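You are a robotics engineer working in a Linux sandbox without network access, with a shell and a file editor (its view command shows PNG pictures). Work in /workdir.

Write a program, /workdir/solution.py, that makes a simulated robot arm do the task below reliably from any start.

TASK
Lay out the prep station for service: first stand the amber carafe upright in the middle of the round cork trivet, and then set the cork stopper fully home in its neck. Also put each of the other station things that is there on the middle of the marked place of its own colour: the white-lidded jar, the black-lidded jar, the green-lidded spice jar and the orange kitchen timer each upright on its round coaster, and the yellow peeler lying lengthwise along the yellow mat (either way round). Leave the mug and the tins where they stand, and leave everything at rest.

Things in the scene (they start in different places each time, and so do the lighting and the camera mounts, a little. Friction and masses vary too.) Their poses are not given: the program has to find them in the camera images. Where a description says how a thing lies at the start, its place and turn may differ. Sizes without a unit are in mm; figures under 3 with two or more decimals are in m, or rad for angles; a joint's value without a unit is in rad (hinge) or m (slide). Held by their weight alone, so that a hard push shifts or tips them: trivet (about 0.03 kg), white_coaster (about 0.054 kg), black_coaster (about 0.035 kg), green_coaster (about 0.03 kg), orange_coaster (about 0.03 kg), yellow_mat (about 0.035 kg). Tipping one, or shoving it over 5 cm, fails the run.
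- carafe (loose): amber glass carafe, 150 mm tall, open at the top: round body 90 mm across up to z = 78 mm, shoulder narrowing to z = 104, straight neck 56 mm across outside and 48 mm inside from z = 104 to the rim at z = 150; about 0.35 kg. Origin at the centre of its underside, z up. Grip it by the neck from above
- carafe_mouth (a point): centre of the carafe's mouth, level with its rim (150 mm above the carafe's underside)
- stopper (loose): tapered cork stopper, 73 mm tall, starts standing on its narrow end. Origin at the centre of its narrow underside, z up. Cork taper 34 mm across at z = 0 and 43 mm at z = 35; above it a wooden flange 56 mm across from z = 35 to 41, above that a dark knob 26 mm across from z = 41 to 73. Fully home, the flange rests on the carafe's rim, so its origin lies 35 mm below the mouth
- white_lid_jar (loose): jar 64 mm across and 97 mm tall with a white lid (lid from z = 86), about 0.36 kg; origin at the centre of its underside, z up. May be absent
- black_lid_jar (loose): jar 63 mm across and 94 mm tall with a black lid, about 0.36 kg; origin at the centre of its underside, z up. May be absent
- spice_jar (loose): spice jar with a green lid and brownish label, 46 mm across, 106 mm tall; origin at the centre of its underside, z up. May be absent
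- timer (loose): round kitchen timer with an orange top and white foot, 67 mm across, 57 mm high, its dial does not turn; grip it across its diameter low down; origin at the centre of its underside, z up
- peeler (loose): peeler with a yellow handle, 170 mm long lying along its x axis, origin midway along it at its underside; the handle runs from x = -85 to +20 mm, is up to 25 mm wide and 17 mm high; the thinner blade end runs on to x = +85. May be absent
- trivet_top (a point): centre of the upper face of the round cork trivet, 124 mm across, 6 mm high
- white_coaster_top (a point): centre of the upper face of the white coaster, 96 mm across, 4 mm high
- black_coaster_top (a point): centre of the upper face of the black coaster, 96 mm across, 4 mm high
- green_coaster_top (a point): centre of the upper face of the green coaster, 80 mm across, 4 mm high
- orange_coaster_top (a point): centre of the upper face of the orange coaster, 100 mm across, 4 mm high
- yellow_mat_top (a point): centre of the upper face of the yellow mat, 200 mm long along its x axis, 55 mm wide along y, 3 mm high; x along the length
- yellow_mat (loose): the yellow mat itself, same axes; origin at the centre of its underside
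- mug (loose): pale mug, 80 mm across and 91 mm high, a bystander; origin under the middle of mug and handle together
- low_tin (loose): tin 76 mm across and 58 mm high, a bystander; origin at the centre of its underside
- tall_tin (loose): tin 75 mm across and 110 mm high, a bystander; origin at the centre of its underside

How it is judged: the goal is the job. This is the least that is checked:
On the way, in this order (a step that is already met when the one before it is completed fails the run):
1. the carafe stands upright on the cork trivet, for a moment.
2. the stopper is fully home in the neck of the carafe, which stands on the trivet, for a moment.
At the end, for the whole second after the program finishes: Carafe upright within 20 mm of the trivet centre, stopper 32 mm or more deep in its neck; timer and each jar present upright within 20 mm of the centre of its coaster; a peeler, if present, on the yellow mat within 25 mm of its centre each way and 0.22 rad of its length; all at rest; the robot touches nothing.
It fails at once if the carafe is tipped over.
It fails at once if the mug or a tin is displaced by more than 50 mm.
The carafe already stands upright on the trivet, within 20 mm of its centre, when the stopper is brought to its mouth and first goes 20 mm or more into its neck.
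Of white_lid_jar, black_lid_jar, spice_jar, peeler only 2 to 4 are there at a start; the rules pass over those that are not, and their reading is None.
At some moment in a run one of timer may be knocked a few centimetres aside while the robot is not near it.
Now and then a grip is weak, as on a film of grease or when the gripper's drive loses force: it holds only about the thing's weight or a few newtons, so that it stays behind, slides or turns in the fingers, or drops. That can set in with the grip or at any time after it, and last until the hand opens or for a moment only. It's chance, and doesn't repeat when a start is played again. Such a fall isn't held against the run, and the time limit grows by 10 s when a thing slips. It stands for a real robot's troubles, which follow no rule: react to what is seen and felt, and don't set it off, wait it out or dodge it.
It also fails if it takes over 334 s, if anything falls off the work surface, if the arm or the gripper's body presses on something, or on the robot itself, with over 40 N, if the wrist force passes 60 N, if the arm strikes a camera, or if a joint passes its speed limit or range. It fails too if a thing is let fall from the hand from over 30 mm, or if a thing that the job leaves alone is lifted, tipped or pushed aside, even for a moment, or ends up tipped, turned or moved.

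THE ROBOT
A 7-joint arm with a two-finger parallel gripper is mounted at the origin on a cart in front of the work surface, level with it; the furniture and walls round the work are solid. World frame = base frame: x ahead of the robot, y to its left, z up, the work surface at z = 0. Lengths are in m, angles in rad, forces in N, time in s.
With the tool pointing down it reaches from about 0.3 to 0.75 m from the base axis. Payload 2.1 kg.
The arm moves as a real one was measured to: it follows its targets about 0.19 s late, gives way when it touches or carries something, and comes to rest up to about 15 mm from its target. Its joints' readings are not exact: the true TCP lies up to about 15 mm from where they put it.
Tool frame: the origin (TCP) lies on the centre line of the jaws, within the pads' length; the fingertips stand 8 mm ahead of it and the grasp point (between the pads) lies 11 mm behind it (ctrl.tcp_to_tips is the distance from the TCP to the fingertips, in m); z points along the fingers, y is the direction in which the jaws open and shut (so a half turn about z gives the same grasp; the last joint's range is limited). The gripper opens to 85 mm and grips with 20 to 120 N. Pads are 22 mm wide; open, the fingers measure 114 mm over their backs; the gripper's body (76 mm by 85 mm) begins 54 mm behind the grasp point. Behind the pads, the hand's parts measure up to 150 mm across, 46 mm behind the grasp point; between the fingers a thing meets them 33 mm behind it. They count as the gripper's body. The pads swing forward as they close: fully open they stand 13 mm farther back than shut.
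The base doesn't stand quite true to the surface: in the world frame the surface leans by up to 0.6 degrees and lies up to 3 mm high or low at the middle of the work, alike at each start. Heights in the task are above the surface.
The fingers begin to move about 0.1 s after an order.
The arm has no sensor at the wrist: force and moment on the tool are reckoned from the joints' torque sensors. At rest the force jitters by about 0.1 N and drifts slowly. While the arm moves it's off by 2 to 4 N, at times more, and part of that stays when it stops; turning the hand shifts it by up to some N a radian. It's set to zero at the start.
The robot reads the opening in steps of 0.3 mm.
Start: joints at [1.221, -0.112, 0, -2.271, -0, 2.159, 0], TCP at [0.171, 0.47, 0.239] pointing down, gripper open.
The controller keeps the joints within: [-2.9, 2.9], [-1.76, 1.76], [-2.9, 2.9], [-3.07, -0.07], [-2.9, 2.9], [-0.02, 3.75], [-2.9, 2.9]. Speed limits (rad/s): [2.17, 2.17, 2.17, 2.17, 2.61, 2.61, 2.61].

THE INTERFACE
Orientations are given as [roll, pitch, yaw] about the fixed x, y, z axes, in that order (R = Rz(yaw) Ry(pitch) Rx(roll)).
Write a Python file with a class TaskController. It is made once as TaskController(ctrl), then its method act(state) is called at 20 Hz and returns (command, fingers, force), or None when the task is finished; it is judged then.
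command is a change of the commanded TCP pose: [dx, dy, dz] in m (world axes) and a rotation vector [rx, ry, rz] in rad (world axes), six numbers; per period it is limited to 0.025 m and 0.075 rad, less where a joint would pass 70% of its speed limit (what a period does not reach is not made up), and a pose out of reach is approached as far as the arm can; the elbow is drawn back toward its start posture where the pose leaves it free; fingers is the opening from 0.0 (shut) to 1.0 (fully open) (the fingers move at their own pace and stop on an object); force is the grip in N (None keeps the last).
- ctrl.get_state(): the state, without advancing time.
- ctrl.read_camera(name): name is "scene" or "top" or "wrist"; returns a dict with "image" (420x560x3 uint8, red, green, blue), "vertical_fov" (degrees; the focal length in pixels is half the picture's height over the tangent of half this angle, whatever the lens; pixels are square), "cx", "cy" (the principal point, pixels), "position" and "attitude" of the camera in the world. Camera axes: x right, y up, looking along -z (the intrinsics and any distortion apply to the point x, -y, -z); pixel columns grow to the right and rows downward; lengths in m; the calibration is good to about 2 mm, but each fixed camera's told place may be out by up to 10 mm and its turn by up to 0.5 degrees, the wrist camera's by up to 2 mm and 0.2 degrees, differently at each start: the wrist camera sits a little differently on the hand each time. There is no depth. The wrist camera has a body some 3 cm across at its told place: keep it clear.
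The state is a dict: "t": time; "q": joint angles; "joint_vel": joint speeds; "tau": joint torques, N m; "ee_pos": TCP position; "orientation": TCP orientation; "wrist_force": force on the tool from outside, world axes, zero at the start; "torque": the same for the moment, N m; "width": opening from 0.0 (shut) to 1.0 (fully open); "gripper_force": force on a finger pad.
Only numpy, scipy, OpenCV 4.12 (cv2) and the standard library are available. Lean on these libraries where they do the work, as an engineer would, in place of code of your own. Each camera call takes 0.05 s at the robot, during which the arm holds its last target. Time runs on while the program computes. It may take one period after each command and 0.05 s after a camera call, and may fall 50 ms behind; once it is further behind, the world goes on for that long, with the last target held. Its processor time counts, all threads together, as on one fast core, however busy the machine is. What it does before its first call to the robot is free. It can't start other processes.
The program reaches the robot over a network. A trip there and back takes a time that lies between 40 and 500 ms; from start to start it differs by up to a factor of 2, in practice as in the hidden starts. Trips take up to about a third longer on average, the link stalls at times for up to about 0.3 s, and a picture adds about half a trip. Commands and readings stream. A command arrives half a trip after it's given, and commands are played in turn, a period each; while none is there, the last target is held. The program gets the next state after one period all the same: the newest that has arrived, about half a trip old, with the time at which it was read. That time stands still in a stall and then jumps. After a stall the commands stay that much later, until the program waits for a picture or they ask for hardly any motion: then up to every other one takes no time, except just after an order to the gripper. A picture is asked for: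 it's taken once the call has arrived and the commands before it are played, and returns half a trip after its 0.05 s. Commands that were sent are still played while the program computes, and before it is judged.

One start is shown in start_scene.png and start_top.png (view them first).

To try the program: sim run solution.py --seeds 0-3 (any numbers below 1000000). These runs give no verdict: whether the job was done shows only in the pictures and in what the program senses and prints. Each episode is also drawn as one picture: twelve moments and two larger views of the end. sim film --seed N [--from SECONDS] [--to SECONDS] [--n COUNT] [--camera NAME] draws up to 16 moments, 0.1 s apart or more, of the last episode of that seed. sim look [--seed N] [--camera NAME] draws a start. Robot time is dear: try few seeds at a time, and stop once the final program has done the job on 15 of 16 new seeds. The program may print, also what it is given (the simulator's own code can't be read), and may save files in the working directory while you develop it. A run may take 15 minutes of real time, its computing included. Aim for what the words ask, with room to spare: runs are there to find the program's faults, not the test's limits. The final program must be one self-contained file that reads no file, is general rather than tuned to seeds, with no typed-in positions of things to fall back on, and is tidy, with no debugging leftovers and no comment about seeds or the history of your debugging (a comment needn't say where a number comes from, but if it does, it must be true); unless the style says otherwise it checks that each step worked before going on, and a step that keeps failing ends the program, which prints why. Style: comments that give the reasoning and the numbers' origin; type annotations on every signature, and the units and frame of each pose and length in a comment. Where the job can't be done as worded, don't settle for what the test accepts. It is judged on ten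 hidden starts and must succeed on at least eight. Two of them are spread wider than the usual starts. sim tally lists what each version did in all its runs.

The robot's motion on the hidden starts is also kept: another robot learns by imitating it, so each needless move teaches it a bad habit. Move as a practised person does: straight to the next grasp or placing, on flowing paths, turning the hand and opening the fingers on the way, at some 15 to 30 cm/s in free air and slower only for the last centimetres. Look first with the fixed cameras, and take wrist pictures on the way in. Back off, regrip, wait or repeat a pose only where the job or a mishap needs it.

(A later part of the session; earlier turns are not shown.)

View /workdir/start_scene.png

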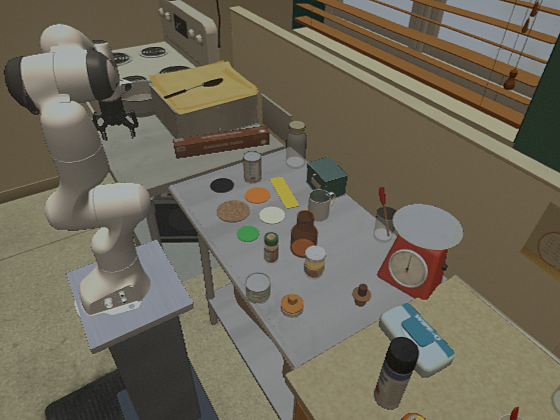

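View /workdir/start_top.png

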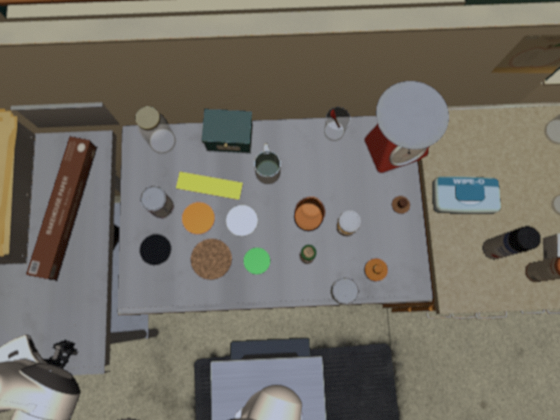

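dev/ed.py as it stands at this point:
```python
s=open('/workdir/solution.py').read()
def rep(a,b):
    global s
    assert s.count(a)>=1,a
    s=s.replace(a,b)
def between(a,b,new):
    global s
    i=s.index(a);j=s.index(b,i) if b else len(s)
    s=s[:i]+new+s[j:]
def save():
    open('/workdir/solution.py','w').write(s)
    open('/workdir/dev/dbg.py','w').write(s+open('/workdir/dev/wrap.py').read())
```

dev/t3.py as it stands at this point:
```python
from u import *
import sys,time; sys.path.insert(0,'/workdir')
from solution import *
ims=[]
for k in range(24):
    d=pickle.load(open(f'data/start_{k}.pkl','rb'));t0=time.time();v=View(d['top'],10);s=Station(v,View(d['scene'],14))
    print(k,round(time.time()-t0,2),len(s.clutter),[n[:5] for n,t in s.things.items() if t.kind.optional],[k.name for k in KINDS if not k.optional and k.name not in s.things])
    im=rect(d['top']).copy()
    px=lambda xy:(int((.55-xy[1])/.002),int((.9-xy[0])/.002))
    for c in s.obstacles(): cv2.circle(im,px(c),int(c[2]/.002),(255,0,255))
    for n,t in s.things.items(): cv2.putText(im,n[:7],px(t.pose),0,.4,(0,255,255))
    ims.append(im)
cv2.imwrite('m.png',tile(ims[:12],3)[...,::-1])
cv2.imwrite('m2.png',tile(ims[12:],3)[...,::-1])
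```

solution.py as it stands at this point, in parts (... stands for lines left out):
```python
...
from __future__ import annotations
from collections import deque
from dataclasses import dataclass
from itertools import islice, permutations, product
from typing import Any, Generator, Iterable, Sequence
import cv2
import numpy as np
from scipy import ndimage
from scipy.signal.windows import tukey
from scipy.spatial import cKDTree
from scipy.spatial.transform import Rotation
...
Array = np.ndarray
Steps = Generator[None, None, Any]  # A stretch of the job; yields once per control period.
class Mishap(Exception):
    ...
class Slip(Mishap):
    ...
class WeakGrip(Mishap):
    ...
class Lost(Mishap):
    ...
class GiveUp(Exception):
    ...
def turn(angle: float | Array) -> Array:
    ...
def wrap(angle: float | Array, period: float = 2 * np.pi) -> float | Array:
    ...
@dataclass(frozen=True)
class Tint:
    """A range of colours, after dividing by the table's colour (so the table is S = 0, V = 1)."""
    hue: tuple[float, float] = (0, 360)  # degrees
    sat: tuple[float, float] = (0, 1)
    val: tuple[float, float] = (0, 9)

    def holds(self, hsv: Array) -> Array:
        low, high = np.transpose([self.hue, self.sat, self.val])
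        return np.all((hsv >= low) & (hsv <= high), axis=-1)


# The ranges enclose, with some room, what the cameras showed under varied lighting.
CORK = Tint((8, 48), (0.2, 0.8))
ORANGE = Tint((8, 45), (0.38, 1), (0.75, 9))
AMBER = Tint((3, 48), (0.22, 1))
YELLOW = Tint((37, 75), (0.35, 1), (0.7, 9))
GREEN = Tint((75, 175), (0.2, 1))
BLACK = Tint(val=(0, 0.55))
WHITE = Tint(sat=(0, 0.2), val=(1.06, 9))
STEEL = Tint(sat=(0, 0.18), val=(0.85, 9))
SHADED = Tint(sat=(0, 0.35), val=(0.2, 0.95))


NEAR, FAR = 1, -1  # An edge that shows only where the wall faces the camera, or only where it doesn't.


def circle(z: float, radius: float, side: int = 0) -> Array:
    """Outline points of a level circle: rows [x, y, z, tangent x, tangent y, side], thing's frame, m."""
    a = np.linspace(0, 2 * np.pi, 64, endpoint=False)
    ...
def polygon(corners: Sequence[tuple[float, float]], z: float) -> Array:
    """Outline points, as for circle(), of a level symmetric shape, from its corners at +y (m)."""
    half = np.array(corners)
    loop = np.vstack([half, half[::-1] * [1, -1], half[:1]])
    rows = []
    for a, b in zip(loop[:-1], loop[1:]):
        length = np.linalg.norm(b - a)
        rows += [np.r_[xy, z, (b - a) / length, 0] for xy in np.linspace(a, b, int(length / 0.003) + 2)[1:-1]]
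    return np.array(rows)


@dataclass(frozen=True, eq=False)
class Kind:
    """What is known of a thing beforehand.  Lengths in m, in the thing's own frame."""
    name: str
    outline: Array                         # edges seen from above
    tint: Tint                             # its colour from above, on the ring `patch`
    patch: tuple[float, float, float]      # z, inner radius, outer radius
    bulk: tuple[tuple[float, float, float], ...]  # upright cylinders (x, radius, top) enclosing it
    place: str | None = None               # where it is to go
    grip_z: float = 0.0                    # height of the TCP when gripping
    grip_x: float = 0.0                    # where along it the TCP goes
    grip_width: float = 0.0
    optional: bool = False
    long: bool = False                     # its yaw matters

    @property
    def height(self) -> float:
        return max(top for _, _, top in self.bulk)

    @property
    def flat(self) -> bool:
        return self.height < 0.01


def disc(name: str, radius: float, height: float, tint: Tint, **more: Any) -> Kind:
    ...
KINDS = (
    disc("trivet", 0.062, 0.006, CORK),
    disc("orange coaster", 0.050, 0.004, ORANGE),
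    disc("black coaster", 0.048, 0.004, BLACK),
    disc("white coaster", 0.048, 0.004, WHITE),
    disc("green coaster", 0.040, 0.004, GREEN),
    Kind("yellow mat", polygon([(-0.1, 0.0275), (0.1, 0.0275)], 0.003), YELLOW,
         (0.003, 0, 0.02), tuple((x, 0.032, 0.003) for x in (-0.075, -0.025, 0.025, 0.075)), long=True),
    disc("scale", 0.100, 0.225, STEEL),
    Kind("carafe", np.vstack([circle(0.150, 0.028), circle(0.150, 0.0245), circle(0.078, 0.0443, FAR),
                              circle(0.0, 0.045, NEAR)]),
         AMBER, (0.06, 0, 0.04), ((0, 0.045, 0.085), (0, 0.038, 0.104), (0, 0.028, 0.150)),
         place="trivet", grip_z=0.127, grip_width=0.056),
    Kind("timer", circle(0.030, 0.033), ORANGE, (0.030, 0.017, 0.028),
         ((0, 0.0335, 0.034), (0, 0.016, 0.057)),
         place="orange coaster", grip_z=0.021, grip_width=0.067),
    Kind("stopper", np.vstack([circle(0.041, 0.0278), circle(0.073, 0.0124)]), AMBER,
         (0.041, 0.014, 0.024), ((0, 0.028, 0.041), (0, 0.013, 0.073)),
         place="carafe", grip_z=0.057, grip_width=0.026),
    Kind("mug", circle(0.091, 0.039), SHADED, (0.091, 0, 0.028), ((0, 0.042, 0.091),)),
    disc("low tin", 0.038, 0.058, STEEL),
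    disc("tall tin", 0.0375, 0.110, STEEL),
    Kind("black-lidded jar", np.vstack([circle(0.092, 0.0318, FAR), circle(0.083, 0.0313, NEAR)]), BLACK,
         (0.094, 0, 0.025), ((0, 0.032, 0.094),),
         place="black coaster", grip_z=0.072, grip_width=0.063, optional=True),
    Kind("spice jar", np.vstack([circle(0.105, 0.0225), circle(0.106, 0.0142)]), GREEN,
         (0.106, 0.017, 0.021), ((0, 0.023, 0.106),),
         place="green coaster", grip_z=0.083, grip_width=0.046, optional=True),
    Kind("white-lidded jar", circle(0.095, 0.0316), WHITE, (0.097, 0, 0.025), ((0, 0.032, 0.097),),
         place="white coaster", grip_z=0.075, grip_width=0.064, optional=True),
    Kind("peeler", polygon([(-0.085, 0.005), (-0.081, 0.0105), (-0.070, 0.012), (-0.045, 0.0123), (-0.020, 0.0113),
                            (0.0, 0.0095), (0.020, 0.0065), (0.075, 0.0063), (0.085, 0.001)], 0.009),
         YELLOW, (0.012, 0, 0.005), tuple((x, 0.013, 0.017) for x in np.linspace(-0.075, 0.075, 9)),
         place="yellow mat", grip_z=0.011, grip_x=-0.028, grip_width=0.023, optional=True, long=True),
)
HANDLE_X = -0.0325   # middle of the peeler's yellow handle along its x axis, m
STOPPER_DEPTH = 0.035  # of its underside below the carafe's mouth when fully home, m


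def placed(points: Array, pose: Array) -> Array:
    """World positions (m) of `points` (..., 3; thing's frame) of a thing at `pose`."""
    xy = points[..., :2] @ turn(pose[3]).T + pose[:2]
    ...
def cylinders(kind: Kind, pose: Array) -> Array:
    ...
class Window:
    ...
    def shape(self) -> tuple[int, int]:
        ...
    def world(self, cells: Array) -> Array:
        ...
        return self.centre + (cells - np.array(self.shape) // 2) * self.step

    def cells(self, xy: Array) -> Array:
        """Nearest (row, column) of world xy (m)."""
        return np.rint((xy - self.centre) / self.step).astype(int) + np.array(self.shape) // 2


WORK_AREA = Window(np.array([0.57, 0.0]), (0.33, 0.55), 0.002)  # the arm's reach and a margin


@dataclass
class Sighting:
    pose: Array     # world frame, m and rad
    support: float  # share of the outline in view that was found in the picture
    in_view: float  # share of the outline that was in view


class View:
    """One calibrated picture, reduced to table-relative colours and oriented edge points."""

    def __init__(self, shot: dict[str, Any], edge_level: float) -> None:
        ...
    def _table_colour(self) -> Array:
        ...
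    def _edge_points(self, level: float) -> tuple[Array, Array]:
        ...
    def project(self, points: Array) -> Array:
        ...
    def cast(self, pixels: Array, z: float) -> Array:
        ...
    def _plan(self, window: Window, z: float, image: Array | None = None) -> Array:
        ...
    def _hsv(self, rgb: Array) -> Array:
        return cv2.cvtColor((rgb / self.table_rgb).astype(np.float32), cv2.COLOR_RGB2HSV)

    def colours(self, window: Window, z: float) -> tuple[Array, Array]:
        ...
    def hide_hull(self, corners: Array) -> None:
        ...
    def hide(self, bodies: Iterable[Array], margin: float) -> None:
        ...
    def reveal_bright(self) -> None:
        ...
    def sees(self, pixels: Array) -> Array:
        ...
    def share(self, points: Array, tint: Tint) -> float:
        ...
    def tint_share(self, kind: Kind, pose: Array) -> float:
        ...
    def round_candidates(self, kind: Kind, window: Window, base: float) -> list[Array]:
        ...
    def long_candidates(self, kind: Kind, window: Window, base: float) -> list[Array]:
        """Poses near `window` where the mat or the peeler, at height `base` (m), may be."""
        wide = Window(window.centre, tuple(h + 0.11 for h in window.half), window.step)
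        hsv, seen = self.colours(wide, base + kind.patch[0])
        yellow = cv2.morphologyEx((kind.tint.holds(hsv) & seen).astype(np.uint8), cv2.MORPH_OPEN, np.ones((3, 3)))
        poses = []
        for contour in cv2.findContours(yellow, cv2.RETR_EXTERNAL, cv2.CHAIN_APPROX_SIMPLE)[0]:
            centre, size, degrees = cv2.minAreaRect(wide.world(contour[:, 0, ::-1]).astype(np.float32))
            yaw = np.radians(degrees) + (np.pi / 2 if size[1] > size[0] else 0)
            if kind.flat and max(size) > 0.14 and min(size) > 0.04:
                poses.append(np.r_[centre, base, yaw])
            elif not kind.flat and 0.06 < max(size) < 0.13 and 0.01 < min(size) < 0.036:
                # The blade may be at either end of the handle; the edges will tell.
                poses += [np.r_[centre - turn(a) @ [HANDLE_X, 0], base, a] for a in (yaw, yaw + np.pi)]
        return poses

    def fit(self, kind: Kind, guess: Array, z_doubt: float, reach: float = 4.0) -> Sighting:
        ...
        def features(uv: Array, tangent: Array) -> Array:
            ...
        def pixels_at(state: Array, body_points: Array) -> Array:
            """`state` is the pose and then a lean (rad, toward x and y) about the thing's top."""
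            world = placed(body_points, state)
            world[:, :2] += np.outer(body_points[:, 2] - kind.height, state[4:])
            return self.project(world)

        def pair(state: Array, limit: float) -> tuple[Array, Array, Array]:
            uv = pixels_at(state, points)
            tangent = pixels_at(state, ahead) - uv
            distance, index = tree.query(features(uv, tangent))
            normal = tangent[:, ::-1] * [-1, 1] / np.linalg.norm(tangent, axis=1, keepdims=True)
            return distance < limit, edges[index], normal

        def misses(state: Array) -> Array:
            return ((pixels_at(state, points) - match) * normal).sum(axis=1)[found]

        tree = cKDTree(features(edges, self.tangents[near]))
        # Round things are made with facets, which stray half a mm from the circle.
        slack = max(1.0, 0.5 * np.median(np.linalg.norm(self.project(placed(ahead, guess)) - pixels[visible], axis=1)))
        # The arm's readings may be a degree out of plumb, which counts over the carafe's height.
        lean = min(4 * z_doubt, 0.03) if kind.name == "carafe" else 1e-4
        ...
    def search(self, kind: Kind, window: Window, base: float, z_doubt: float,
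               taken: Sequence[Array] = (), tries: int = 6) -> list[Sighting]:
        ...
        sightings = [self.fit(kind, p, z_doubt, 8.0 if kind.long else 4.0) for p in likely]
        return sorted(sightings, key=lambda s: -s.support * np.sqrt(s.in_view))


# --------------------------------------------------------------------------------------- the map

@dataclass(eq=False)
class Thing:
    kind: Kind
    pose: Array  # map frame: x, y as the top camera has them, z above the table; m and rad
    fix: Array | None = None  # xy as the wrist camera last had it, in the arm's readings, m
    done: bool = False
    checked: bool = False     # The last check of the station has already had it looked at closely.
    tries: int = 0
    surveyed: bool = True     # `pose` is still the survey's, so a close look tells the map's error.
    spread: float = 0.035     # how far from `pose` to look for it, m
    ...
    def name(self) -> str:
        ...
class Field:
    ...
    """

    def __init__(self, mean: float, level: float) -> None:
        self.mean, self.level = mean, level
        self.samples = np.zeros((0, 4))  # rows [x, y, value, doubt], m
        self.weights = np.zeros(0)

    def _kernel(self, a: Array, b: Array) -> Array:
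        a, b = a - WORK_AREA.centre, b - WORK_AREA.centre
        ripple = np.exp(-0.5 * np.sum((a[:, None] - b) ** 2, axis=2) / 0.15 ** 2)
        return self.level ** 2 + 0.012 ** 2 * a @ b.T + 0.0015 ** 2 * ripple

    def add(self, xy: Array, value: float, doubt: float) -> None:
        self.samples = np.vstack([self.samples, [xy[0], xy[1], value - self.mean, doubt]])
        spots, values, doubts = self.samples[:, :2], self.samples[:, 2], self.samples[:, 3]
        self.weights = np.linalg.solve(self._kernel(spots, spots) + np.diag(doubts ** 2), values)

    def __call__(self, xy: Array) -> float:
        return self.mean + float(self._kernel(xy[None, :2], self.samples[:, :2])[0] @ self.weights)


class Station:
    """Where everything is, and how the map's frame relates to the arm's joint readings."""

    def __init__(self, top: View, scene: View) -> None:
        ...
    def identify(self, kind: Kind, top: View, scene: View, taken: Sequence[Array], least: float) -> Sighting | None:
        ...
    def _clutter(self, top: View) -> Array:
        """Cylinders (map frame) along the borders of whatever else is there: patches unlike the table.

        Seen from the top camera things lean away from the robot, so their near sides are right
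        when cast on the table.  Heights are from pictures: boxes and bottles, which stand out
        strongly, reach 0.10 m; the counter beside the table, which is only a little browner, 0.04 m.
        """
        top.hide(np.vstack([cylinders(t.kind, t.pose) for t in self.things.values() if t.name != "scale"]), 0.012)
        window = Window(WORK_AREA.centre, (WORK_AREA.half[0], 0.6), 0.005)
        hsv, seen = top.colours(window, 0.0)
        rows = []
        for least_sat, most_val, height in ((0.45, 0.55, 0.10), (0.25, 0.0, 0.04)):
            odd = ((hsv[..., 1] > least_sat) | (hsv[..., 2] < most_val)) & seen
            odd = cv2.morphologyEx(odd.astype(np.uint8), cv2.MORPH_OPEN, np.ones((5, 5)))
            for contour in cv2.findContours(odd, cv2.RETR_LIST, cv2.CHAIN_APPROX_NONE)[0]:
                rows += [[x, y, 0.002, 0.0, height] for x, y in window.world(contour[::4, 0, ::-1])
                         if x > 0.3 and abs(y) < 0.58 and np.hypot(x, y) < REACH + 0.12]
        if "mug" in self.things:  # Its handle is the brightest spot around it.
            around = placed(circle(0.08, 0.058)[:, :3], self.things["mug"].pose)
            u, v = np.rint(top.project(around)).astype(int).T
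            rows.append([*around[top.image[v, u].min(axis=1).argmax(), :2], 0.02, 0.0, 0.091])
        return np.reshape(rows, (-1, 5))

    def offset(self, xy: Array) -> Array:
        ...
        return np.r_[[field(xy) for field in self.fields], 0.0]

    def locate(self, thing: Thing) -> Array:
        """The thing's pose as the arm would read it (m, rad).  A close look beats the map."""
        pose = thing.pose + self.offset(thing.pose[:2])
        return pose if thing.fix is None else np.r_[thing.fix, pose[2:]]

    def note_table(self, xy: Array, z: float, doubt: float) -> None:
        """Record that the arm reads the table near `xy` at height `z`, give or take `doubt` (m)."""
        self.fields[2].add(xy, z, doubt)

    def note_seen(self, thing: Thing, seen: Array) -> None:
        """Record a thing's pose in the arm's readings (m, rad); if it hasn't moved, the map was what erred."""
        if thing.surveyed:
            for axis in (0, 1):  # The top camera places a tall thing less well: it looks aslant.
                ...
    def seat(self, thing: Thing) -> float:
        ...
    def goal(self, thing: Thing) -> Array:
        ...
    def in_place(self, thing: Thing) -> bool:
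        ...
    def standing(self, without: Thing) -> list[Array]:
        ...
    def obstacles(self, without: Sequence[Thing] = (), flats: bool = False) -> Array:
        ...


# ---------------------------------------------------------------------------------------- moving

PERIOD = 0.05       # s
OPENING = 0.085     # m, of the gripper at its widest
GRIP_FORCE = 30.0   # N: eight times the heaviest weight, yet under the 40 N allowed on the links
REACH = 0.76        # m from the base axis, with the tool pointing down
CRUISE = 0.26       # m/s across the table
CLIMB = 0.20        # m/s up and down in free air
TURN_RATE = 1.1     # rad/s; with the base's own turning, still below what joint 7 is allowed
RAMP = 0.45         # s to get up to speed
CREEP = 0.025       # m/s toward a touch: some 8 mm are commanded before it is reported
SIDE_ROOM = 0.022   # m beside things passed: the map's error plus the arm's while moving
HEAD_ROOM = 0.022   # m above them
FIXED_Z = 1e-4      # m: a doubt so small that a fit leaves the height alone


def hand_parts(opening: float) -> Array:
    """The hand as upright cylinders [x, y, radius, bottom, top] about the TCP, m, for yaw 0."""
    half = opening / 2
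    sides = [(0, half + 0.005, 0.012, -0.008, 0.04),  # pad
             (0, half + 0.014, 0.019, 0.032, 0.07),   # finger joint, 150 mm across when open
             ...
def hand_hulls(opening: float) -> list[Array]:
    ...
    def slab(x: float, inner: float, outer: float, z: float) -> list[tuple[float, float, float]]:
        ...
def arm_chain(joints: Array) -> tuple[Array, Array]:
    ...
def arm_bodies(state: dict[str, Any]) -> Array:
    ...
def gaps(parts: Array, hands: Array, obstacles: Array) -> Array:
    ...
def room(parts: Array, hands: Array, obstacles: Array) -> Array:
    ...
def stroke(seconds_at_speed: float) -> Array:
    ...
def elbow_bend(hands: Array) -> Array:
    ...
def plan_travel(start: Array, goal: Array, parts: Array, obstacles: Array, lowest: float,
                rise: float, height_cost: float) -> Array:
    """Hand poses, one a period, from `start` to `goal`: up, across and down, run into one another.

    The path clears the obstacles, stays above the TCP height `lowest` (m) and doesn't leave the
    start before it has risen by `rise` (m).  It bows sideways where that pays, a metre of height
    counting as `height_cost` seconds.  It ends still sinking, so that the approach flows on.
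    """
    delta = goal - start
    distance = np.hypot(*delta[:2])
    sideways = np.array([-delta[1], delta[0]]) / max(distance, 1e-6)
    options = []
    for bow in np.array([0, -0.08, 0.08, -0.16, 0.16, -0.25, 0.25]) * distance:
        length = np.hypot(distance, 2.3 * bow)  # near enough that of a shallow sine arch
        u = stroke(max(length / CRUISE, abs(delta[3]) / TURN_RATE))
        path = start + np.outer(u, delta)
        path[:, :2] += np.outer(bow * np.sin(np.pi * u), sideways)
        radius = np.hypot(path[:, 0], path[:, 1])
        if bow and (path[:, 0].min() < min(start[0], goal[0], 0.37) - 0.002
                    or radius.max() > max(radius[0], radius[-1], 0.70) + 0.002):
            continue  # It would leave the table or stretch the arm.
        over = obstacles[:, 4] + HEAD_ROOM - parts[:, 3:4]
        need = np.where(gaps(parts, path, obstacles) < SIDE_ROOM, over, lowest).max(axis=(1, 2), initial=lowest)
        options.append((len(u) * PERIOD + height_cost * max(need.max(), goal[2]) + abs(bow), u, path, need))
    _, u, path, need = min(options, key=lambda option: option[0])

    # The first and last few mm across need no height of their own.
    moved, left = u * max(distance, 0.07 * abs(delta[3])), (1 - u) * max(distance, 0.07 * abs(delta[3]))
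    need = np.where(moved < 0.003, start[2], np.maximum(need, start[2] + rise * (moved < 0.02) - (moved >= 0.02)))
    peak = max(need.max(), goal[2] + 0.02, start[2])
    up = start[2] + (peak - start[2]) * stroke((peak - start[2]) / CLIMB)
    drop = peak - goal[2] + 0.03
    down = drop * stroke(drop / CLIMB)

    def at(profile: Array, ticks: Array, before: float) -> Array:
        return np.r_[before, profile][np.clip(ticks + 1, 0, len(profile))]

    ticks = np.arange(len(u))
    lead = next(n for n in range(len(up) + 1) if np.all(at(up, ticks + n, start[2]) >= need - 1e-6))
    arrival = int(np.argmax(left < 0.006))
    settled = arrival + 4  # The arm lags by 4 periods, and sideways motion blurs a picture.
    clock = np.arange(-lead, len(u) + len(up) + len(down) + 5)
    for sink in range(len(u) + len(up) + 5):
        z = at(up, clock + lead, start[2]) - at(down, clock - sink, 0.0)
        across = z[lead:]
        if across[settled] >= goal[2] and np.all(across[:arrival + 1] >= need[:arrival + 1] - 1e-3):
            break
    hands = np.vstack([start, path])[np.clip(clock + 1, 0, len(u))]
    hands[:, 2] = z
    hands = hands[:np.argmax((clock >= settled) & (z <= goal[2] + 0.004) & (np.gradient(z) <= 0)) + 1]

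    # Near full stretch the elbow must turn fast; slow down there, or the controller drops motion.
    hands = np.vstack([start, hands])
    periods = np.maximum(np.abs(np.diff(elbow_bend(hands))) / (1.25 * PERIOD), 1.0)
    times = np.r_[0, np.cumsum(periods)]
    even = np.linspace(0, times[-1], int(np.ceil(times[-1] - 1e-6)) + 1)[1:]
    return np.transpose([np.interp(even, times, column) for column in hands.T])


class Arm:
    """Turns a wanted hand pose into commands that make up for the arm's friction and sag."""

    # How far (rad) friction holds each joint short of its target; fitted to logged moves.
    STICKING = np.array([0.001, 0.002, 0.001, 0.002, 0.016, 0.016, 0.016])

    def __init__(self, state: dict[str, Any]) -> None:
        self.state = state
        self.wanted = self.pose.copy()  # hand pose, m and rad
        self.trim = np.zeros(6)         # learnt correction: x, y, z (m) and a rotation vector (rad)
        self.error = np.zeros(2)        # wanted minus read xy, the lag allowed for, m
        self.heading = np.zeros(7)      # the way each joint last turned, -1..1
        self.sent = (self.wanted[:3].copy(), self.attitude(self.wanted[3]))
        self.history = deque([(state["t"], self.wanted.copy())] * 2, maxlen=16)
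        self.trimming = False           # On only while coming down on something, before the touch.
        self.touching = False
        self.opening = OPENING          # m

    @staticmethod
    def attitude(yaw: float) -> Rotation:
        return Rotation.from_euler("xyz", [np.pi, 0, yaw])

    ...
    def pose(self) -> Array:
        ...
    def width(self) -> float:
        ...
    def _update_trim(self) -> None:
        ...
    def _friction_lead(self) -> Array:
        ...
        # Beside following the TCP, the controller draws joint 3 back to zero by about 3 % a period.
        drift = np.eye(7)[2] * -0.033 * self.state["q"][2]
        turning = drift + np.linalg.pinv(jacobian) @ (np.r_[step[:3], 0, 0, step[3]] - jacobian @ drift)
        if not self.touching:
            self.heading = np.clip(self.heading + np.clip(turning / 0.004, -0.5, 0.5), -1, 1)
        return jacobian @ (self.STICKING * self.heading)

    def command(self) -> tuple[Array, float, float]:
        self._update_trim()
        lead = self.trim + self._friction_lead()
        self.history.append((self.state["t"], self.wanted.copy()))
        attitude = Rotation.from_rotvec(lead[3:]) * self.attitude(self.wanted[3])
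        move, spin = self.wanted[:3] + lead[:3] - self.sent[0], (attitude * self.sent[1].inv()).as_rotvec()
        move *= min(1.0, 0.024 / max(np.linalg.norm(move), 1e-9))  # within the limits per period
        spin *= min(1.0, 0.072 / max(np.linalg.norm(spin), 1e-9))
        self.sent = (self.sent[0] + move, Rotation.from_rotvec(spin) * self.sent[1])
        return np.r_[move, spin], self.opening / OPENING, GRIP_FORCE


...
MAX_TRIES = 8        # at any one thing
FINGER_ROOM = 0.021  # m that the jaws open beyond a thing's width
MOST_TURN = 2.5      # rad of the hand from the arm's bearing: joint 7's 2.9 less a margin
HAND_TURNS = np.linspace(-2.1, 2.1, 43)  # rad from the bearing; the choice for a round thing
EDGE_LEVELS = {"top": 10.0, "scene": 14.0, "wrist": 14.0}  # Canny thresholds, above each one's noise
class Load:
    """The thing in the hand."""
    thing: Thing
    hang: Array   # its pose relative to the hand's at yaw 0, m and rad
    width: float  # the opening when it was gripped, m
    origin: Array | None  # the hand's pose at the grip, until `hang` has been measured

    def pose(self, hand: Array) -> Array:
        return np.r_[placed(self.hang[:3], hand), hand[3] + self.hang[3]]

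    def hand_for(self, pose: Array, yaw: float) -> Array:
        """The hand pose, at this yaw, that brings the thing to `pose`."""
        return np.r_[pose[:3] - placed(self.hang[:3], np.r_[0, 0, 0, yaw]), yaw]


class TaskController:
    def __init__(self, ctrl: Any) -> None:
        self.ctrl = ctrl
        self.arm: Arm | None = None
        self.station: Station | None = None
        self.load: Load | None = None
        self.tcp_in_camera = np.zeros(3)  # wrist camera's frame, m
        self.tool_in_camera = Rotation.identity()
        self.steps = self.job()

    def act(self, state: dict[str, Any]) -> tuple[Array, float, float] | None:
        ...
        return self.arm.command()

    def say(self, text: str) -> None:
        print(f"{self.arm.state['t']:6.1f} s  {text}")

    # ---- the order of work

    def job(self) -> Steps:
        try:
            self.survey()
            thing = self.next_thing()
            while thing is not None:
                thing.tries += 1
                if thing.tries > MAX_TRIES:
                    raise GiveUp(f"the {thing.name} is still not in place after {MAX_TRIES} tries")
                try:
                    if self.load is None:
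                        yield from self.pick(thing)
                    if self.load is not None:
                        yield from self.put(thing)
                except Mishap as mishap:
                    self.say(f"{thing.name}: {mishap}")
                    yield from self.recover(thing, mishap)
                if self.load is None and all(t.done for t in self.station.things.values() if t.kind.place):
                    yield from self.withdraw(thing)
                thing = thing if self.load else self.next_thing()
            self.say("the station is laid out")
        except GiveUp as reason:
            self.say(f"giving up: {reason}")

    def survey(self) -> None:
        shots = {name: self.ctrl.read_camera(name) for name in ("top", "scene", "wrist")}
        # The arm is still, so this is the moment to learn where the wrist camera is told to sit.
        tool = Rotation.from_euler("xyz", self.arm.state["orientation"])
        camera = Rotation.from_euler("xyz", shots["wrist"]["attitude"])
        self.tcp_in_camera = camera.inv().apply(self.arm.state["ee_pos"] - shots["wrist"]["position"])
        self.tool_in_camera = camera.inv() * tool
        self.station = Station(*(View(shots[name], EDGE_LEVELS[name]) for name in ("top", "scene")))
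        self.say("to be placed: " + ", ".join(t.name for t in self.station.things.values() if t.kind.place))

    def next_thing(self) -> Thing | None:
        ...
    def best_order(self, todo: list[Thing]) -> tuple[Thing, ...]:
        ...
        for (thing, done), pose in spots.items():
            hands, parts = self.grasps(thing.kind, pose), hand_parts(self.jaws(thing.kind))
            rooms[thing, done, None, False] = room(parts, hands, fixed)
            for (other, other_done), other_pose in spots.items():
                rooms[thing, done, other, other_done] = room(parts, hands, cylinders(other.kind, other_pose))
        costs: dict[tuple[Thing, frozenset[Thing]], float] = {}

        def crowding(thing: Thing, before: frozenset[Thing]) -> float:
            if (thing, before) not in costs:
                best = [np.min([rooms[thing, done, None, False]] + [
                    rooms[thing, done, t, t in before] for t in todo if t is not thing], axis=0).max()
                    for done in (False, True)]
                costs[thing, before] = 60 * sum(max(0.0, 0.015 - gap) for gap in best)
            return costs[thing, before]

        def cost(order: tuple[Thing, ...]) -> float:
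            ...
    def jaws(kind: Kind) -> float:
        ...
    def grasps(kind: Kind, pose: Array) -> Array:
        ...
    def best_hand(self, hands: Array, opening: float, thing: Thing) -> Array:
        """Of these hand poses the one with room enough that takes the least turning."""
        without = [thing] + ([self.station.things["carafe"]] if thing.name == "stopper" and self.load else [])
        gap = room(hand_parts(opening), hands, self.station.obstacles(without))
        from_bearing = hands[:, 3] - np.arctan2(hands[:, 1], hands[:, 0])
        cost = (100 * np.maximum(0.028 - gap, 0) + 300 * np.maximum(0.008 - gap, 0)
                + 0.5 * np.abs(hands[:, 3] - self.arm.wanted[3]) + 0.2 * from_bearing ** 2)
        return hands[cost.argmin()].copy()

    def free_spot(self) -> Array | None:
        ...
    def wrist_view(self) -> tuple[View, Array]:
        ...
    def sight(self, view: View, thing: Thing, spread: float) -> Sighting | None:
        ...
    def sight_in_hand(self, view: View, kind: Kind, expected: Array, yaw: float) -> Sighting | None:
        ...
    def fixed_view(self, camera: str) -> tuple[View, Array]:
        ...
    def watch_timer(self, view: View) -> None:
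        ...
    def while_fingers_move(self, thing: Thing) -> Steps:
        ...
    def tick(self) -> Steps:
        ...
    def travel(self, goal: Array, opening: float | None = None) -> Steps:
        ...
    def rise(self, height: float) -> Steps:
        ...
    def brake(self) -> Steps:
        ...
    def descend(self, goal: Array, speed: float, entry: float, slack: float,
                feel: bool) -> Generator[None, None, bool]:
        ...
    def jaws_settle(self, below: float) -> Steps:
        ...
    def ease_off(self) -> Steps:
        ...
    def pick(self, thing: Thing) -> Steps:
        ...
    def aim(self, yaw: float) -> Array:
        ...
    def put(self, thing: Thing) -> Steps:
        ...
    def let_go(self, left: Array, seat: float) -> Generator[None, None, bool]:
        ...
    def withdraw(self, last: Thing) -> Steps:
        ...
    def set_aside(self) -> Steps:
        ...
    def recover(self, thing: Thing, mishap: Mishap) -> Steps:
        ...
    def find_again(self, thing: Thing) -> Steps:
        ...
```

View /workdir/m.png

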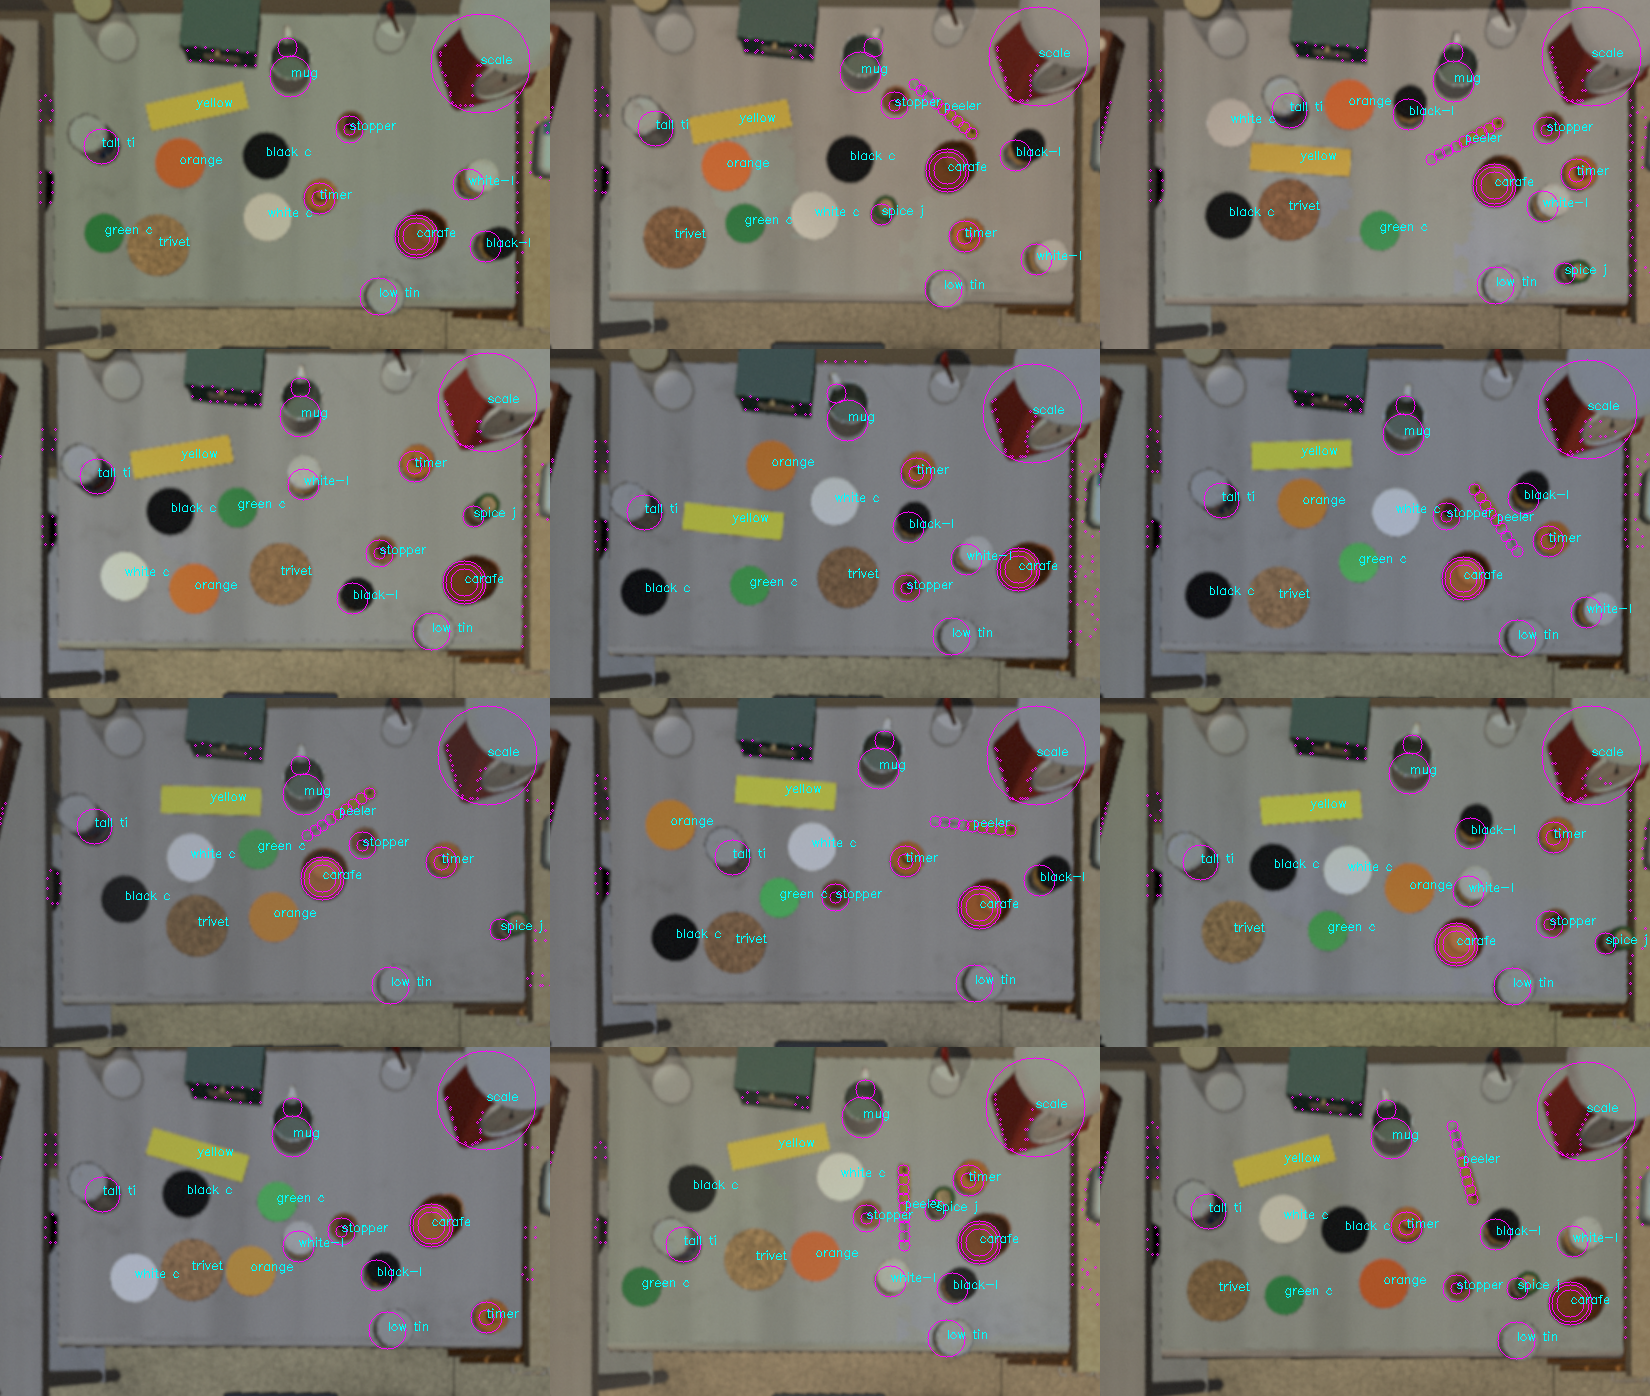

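```bash
cd /workdir/dev; python3 - <<'E'
from ed import *
rep("(0.25, 0.0, 0.04)","(0.16, 0.0, 0.04)")
save()
E
cd ..; python3 dev/t3.py | cut -c1-14 | paste -s; python3 - <<'E'
import cv2,numpy as np
a=np.vstack([cv2.imread('m.png'),cv2.imread('m2.png')]); cv2.imwrite('m.png',cv2.resize(a,None,fx=.7,fy=.7,interpolation=cv2.INTER_AREA))
E
```

View /workdir/m.png

```text
0 1.02 127 ['b	1 0.97 116 ['b	2 0.97 128 ['b	3 0.99 113 ['b	4 1.0 150 ['bl	5 1.06 131 ['b	6 0.96 104 ['s	7 0.99 128 ['b	8 1.02 132 ['b	9 0.99 120 ['b	10 1.09 116 ['	11 1.04 137 ['	12 1.05 126 ['	13 1.08 120 ['	14 1.05 115 ['	15 1.11 115 ['	16 1.03 158 ['	17 0.94 131 ['	18 1.08 112 ['	19 1.15 115 ['	20 1.06 82 ['b	21 1.03 112 ['	22 1.0 133 ['b	23 1.0 119 ['b
```

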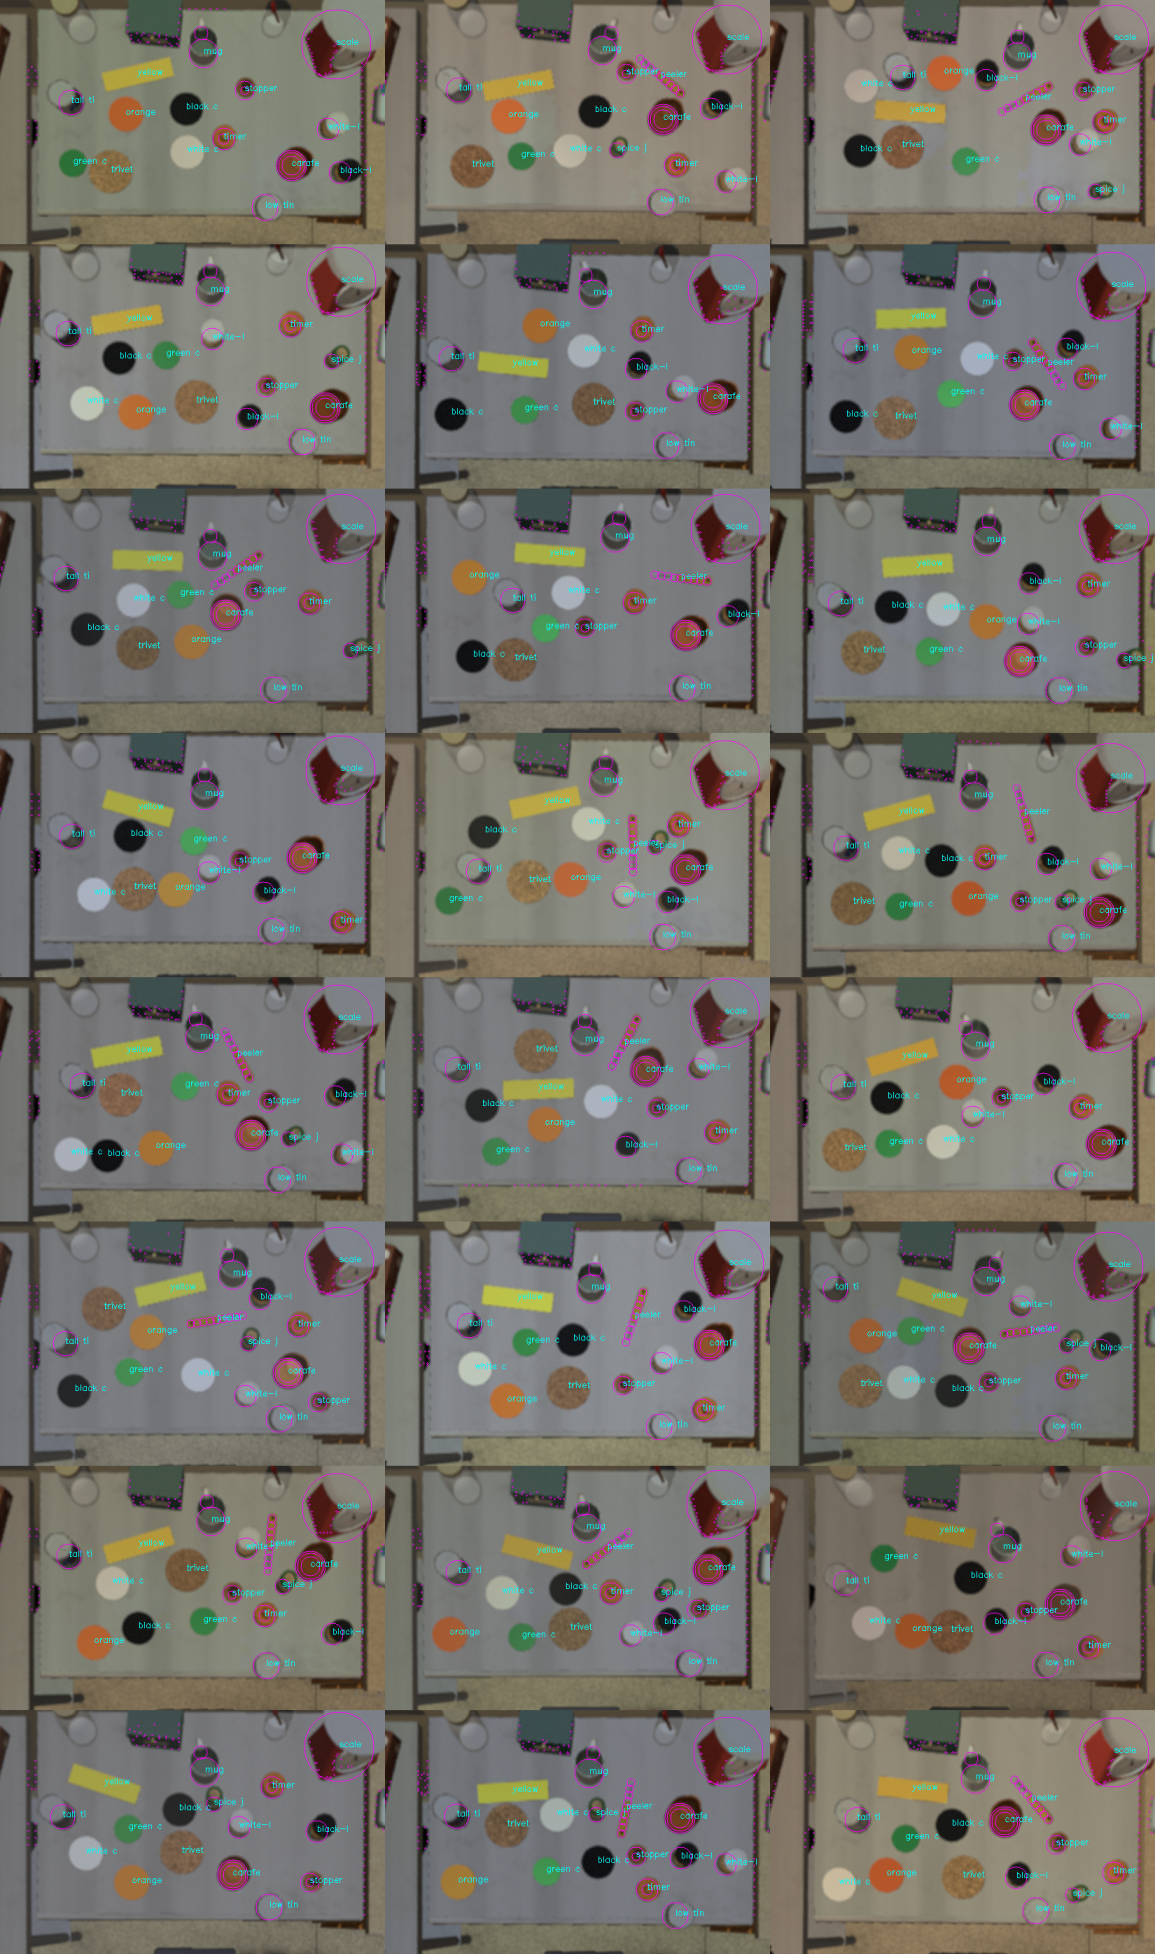

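```bash
cd /workdir/dev; python3 - <<'E'
from ed import *
rep("YELLOW = Tint((37, 75)","YELLOW = Tint((30, 80)")
rep("ORANGE = Tint((8, 45)","ORANGE = Tint((6, 47)")
between('''        yellow = cv2.morphologyEx((kind.tint''','''            centre, size, degrees''','''        contours, poses = [], []
        for least_hue in (42, 30):  # Warm light turns yellow as orange as cold light turns the orange things.
            yellow = (kind.tint.holds(hsv) & (hsv[..., 0] > least_hue) & seen).astype(np.uint8)
            yellow = cv2.morphologyEx(yellow, cv2.MORPH_OPEN, np.ones((3, 3)))
            contours += cv2.findContours(yellow, cv2.RETR_EXTERNAL, cv2.CHAIN_APPROX_SIMPLE)[0]
        for contour in contours:
''')
# ---- comments, units, annotations
rep('''    def holds(self, hsv: Array) -> Array:
''','''    def holds(self, hsv: Array) -> Array:
        """Which of the colours (..., 3) lie in the range."""
''')
rep('''SHADED = Tint(sat=(0, 0.35), val=(0.2, 0.95))


''','''SHADED = Tint(sat=(0, 0.35), val=(0.2, 0.95))

''')
rep("    grip_width: float = 0.0\n","    grip_width: float = 0.0                # across the jaws there\n")
rep("    optional: bool = False\n","    optional: bool = False                 # it may be absent\n")
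rep('''    def height(self) -> float:
''','''    def height(self) -> float:
        """Above its underside, m."""
''')
rep('''    def flat(self) -> bool:
''','''    def flat(self) -> bool:
        """Whether it is one of the marked places, which the hand can pass over."""
''')
rep("HANDLE_X = -0.0325   #","HANDLE_X = -0.0325     #")
rep('''WORK_AREA = Window(np.array([0.57, 0.0]), (0.33, 0.55), 0.002)  # the arm's reach and a margin
''','''WORK_AREA = Window(np.array([0.57, 0.0]), (0.33, 0.55), 0.002)  # the arm's reach and a margin
REACH = 0.76    # m from the base axis, with the tool pointing down
FIXED_Z = 1e-4  # m: a doubt so small that a fit leaves the height alone
''')
rep("REACH = 0.76        # m from the base axis, with the tool pointing down\n","")
rep("FIXED_Z = 1e-4      # m: a doubt so small that a fit leaves the height alone\n","")
rep('''class Sighting:
''','''class Sighting:
    """A thing's outline fitted to a picture."""
''')
rep('''        return cv2.cvtColor((rgb /''','''        """Hue (degrees), saturation and value of the colours, relative to the table's."""
        return cv2.cvtColor((rgb /''')
rep('''"""`state` is the pose and then a lean''','''"""Pixels of the thing's points; `state` is its pose, then a lean''')
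rep('''(rad, toward x and y) about the thing's top."""''','''(rad, x and y) about its top."""''')
rep('''            uv = pixels_at(state, points)
''','''            """For each outline point: whether an edge lies within `limit` pixels, that edge, the normal."""
            uv = pixels_at(state, points)
''')
rep('''        def misses(state: Array) -> Array:
''','''        def misses(state: Array) -> Array:
            """Distances (pixels) across the outline to the paired edges."""
''')
rep('''class Thing:
''','''class Thing:
    """One of the things that are there, and how far the job has got with it."""
''')
rep('''    def _kernel(self, a: Array, b: Array) -> Array:
''','''    def _kernel(self, a: Array, b: Array) -> Array:
        """Covariance (m^2) of the quantity between the spots `a` and `b` (world xy, m)."""
''')
rep('''doubt: float) -> None:
        self.samples =''','''doubt: float) -> None:
        """Learn that at `xy` it is `value`, give or take `doubt` (all m)."""
        self.samples =''')
rep('''    def __call__(self, xy: Array) -> float:
''','''    def __call__(self, xy: Array) -> float:
        """Its likeliest value (m) at `xy` (m)."""
''')
rep('''    def command(self) -> tuple[Array, float, float]:
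''','''    def command(self) -> tuple[Array, float, float]:
        """This period's command: change of pose (m, rad, world axes), opening (0..1) and grip (N)."""
''')
rep('''    def attitude(yaw: float) -> Rotation:
''','''    def attitude(yaw: float) -> Rotation:
        """The tool pointing down, turned by `yaw` (rad)."""
''')
rep("        self.sent = (self.wanted[:3].copy(), self.attitude(self.wanted[3]))\n","        self.sent = (self.wanted[:3].copy(), self.attitude(self.wanted[3]))  # the controller's target\n")
rep("self.wanted.copy())] * 2, maxlen=16)\n","self.wanted.copy())] * 2, maxlen=16)  # (s, wanted pose)\n")
rep("        self.touching = False\n        self.opening","        self.touching = False           # In contact, correcting would only build up force.\n        self.opening")
rep('''    def pose(self, hand: Array) -> Array:
''','''    def pose(self, hand: Array) -> Array:
        """Its pose with the hand at the pose `hand` (m, rad)."""
''')
rep('''class TaskController:
''','''class TaskController:
    """Runs the job as one generator, which sets the arm's wanted pose and yields each period."""

''')
rep('''    def job(self) -> Steps:
''','''    def job(self) -> Steps:
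        """Pick and put until all is in place; after a mishap, look and try again."""
''')
rep('''    def survey(self) -> None:
''','''    def survey(self) -> None:
        """Map the station with the fixed cameras; the arm starts out of their way."""
''')
rep('''        def crowding(thing: Thing, before: frozenset[Thing]) -> float:
''','''        def crowding(thing: Thing, before: frozenset[Thing]) -> float:
            """Each mm that the hand's room falls short of 15 mm is worth a detour of 6 cm."""
''')
rep('''        cost = (100 * np.maximum''','''        # Room comes first: 5 mm of it are worth a radian of turning, and more when it gets tight.
        cost = (100 * np.maximum''')
save()
E
cd ..; python3 dev/t3.py; awk 'length>120{print FILENAME": "FNR": "length}' solution.py; python3 -m pyflakes solution.py; python3 - <<'E'
import ast
t=ast.parse(open('solution.py').read())
for n in ast.walk(t):
    if isinstance(n,ast.FunctionDef):
        if n.returns is None or any(a.annotation is None for a in n.args.args if a.arg!='self'): print('ann',n.name)
E
```

```text
0 1.02 127 ['black', 'white'] []
1 1.05 116 ['black', 'spice', 'white', 'peele'] []
2 1.07 128 ['black', 'spice', 'white', 'peele'] []
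3 1.04 113 ['black', 'spice', 'white'] []
4 1.06 150 ['black', 'white'] []
5 1.12 131 ['black', 'white', 'peele'] []
6 1.06 104 ['spice', 'peele'] []
7 1.07 128 ['black', 'peele'] []
8 1.06 132 ['black', 'spice', 'white'] []
9 1.07 120 ['black', 'white'] []
10 1.19 116 ['black', 'spice', 'white', 'peele'] []
11 1.13 137 ['black', 'spice', 'white', 'peele'] []
12 1.11 126 ['black', 'spice', 'white', 'peele'] []
13 1.15 120 ['black', 'white', 'peele'] []
14 1.09 115 ['black', 'white'] []
15 1.15 115 ['black', 'spice', 'white', 'peele'] []
16 1.11 158 ['black', 'white', 'peele'] []
17 1.03 131 ['black', 'spice', 'white', 'peele'] []
18 1.17 112 ['black', 'spice', 'white', 'peele'] []
19 1.15 115 ['black', 'spice', 'white', 'peele'] []
20 1.03 82 ['black', 'white'] []
21 1.02 112 ['black', 'spice', 'white'] []
22 1.05 133 ['black', 'spice', 'white', 'peele'] []
23 1.03 119 ['black', 'spice', 'peele'] []
```

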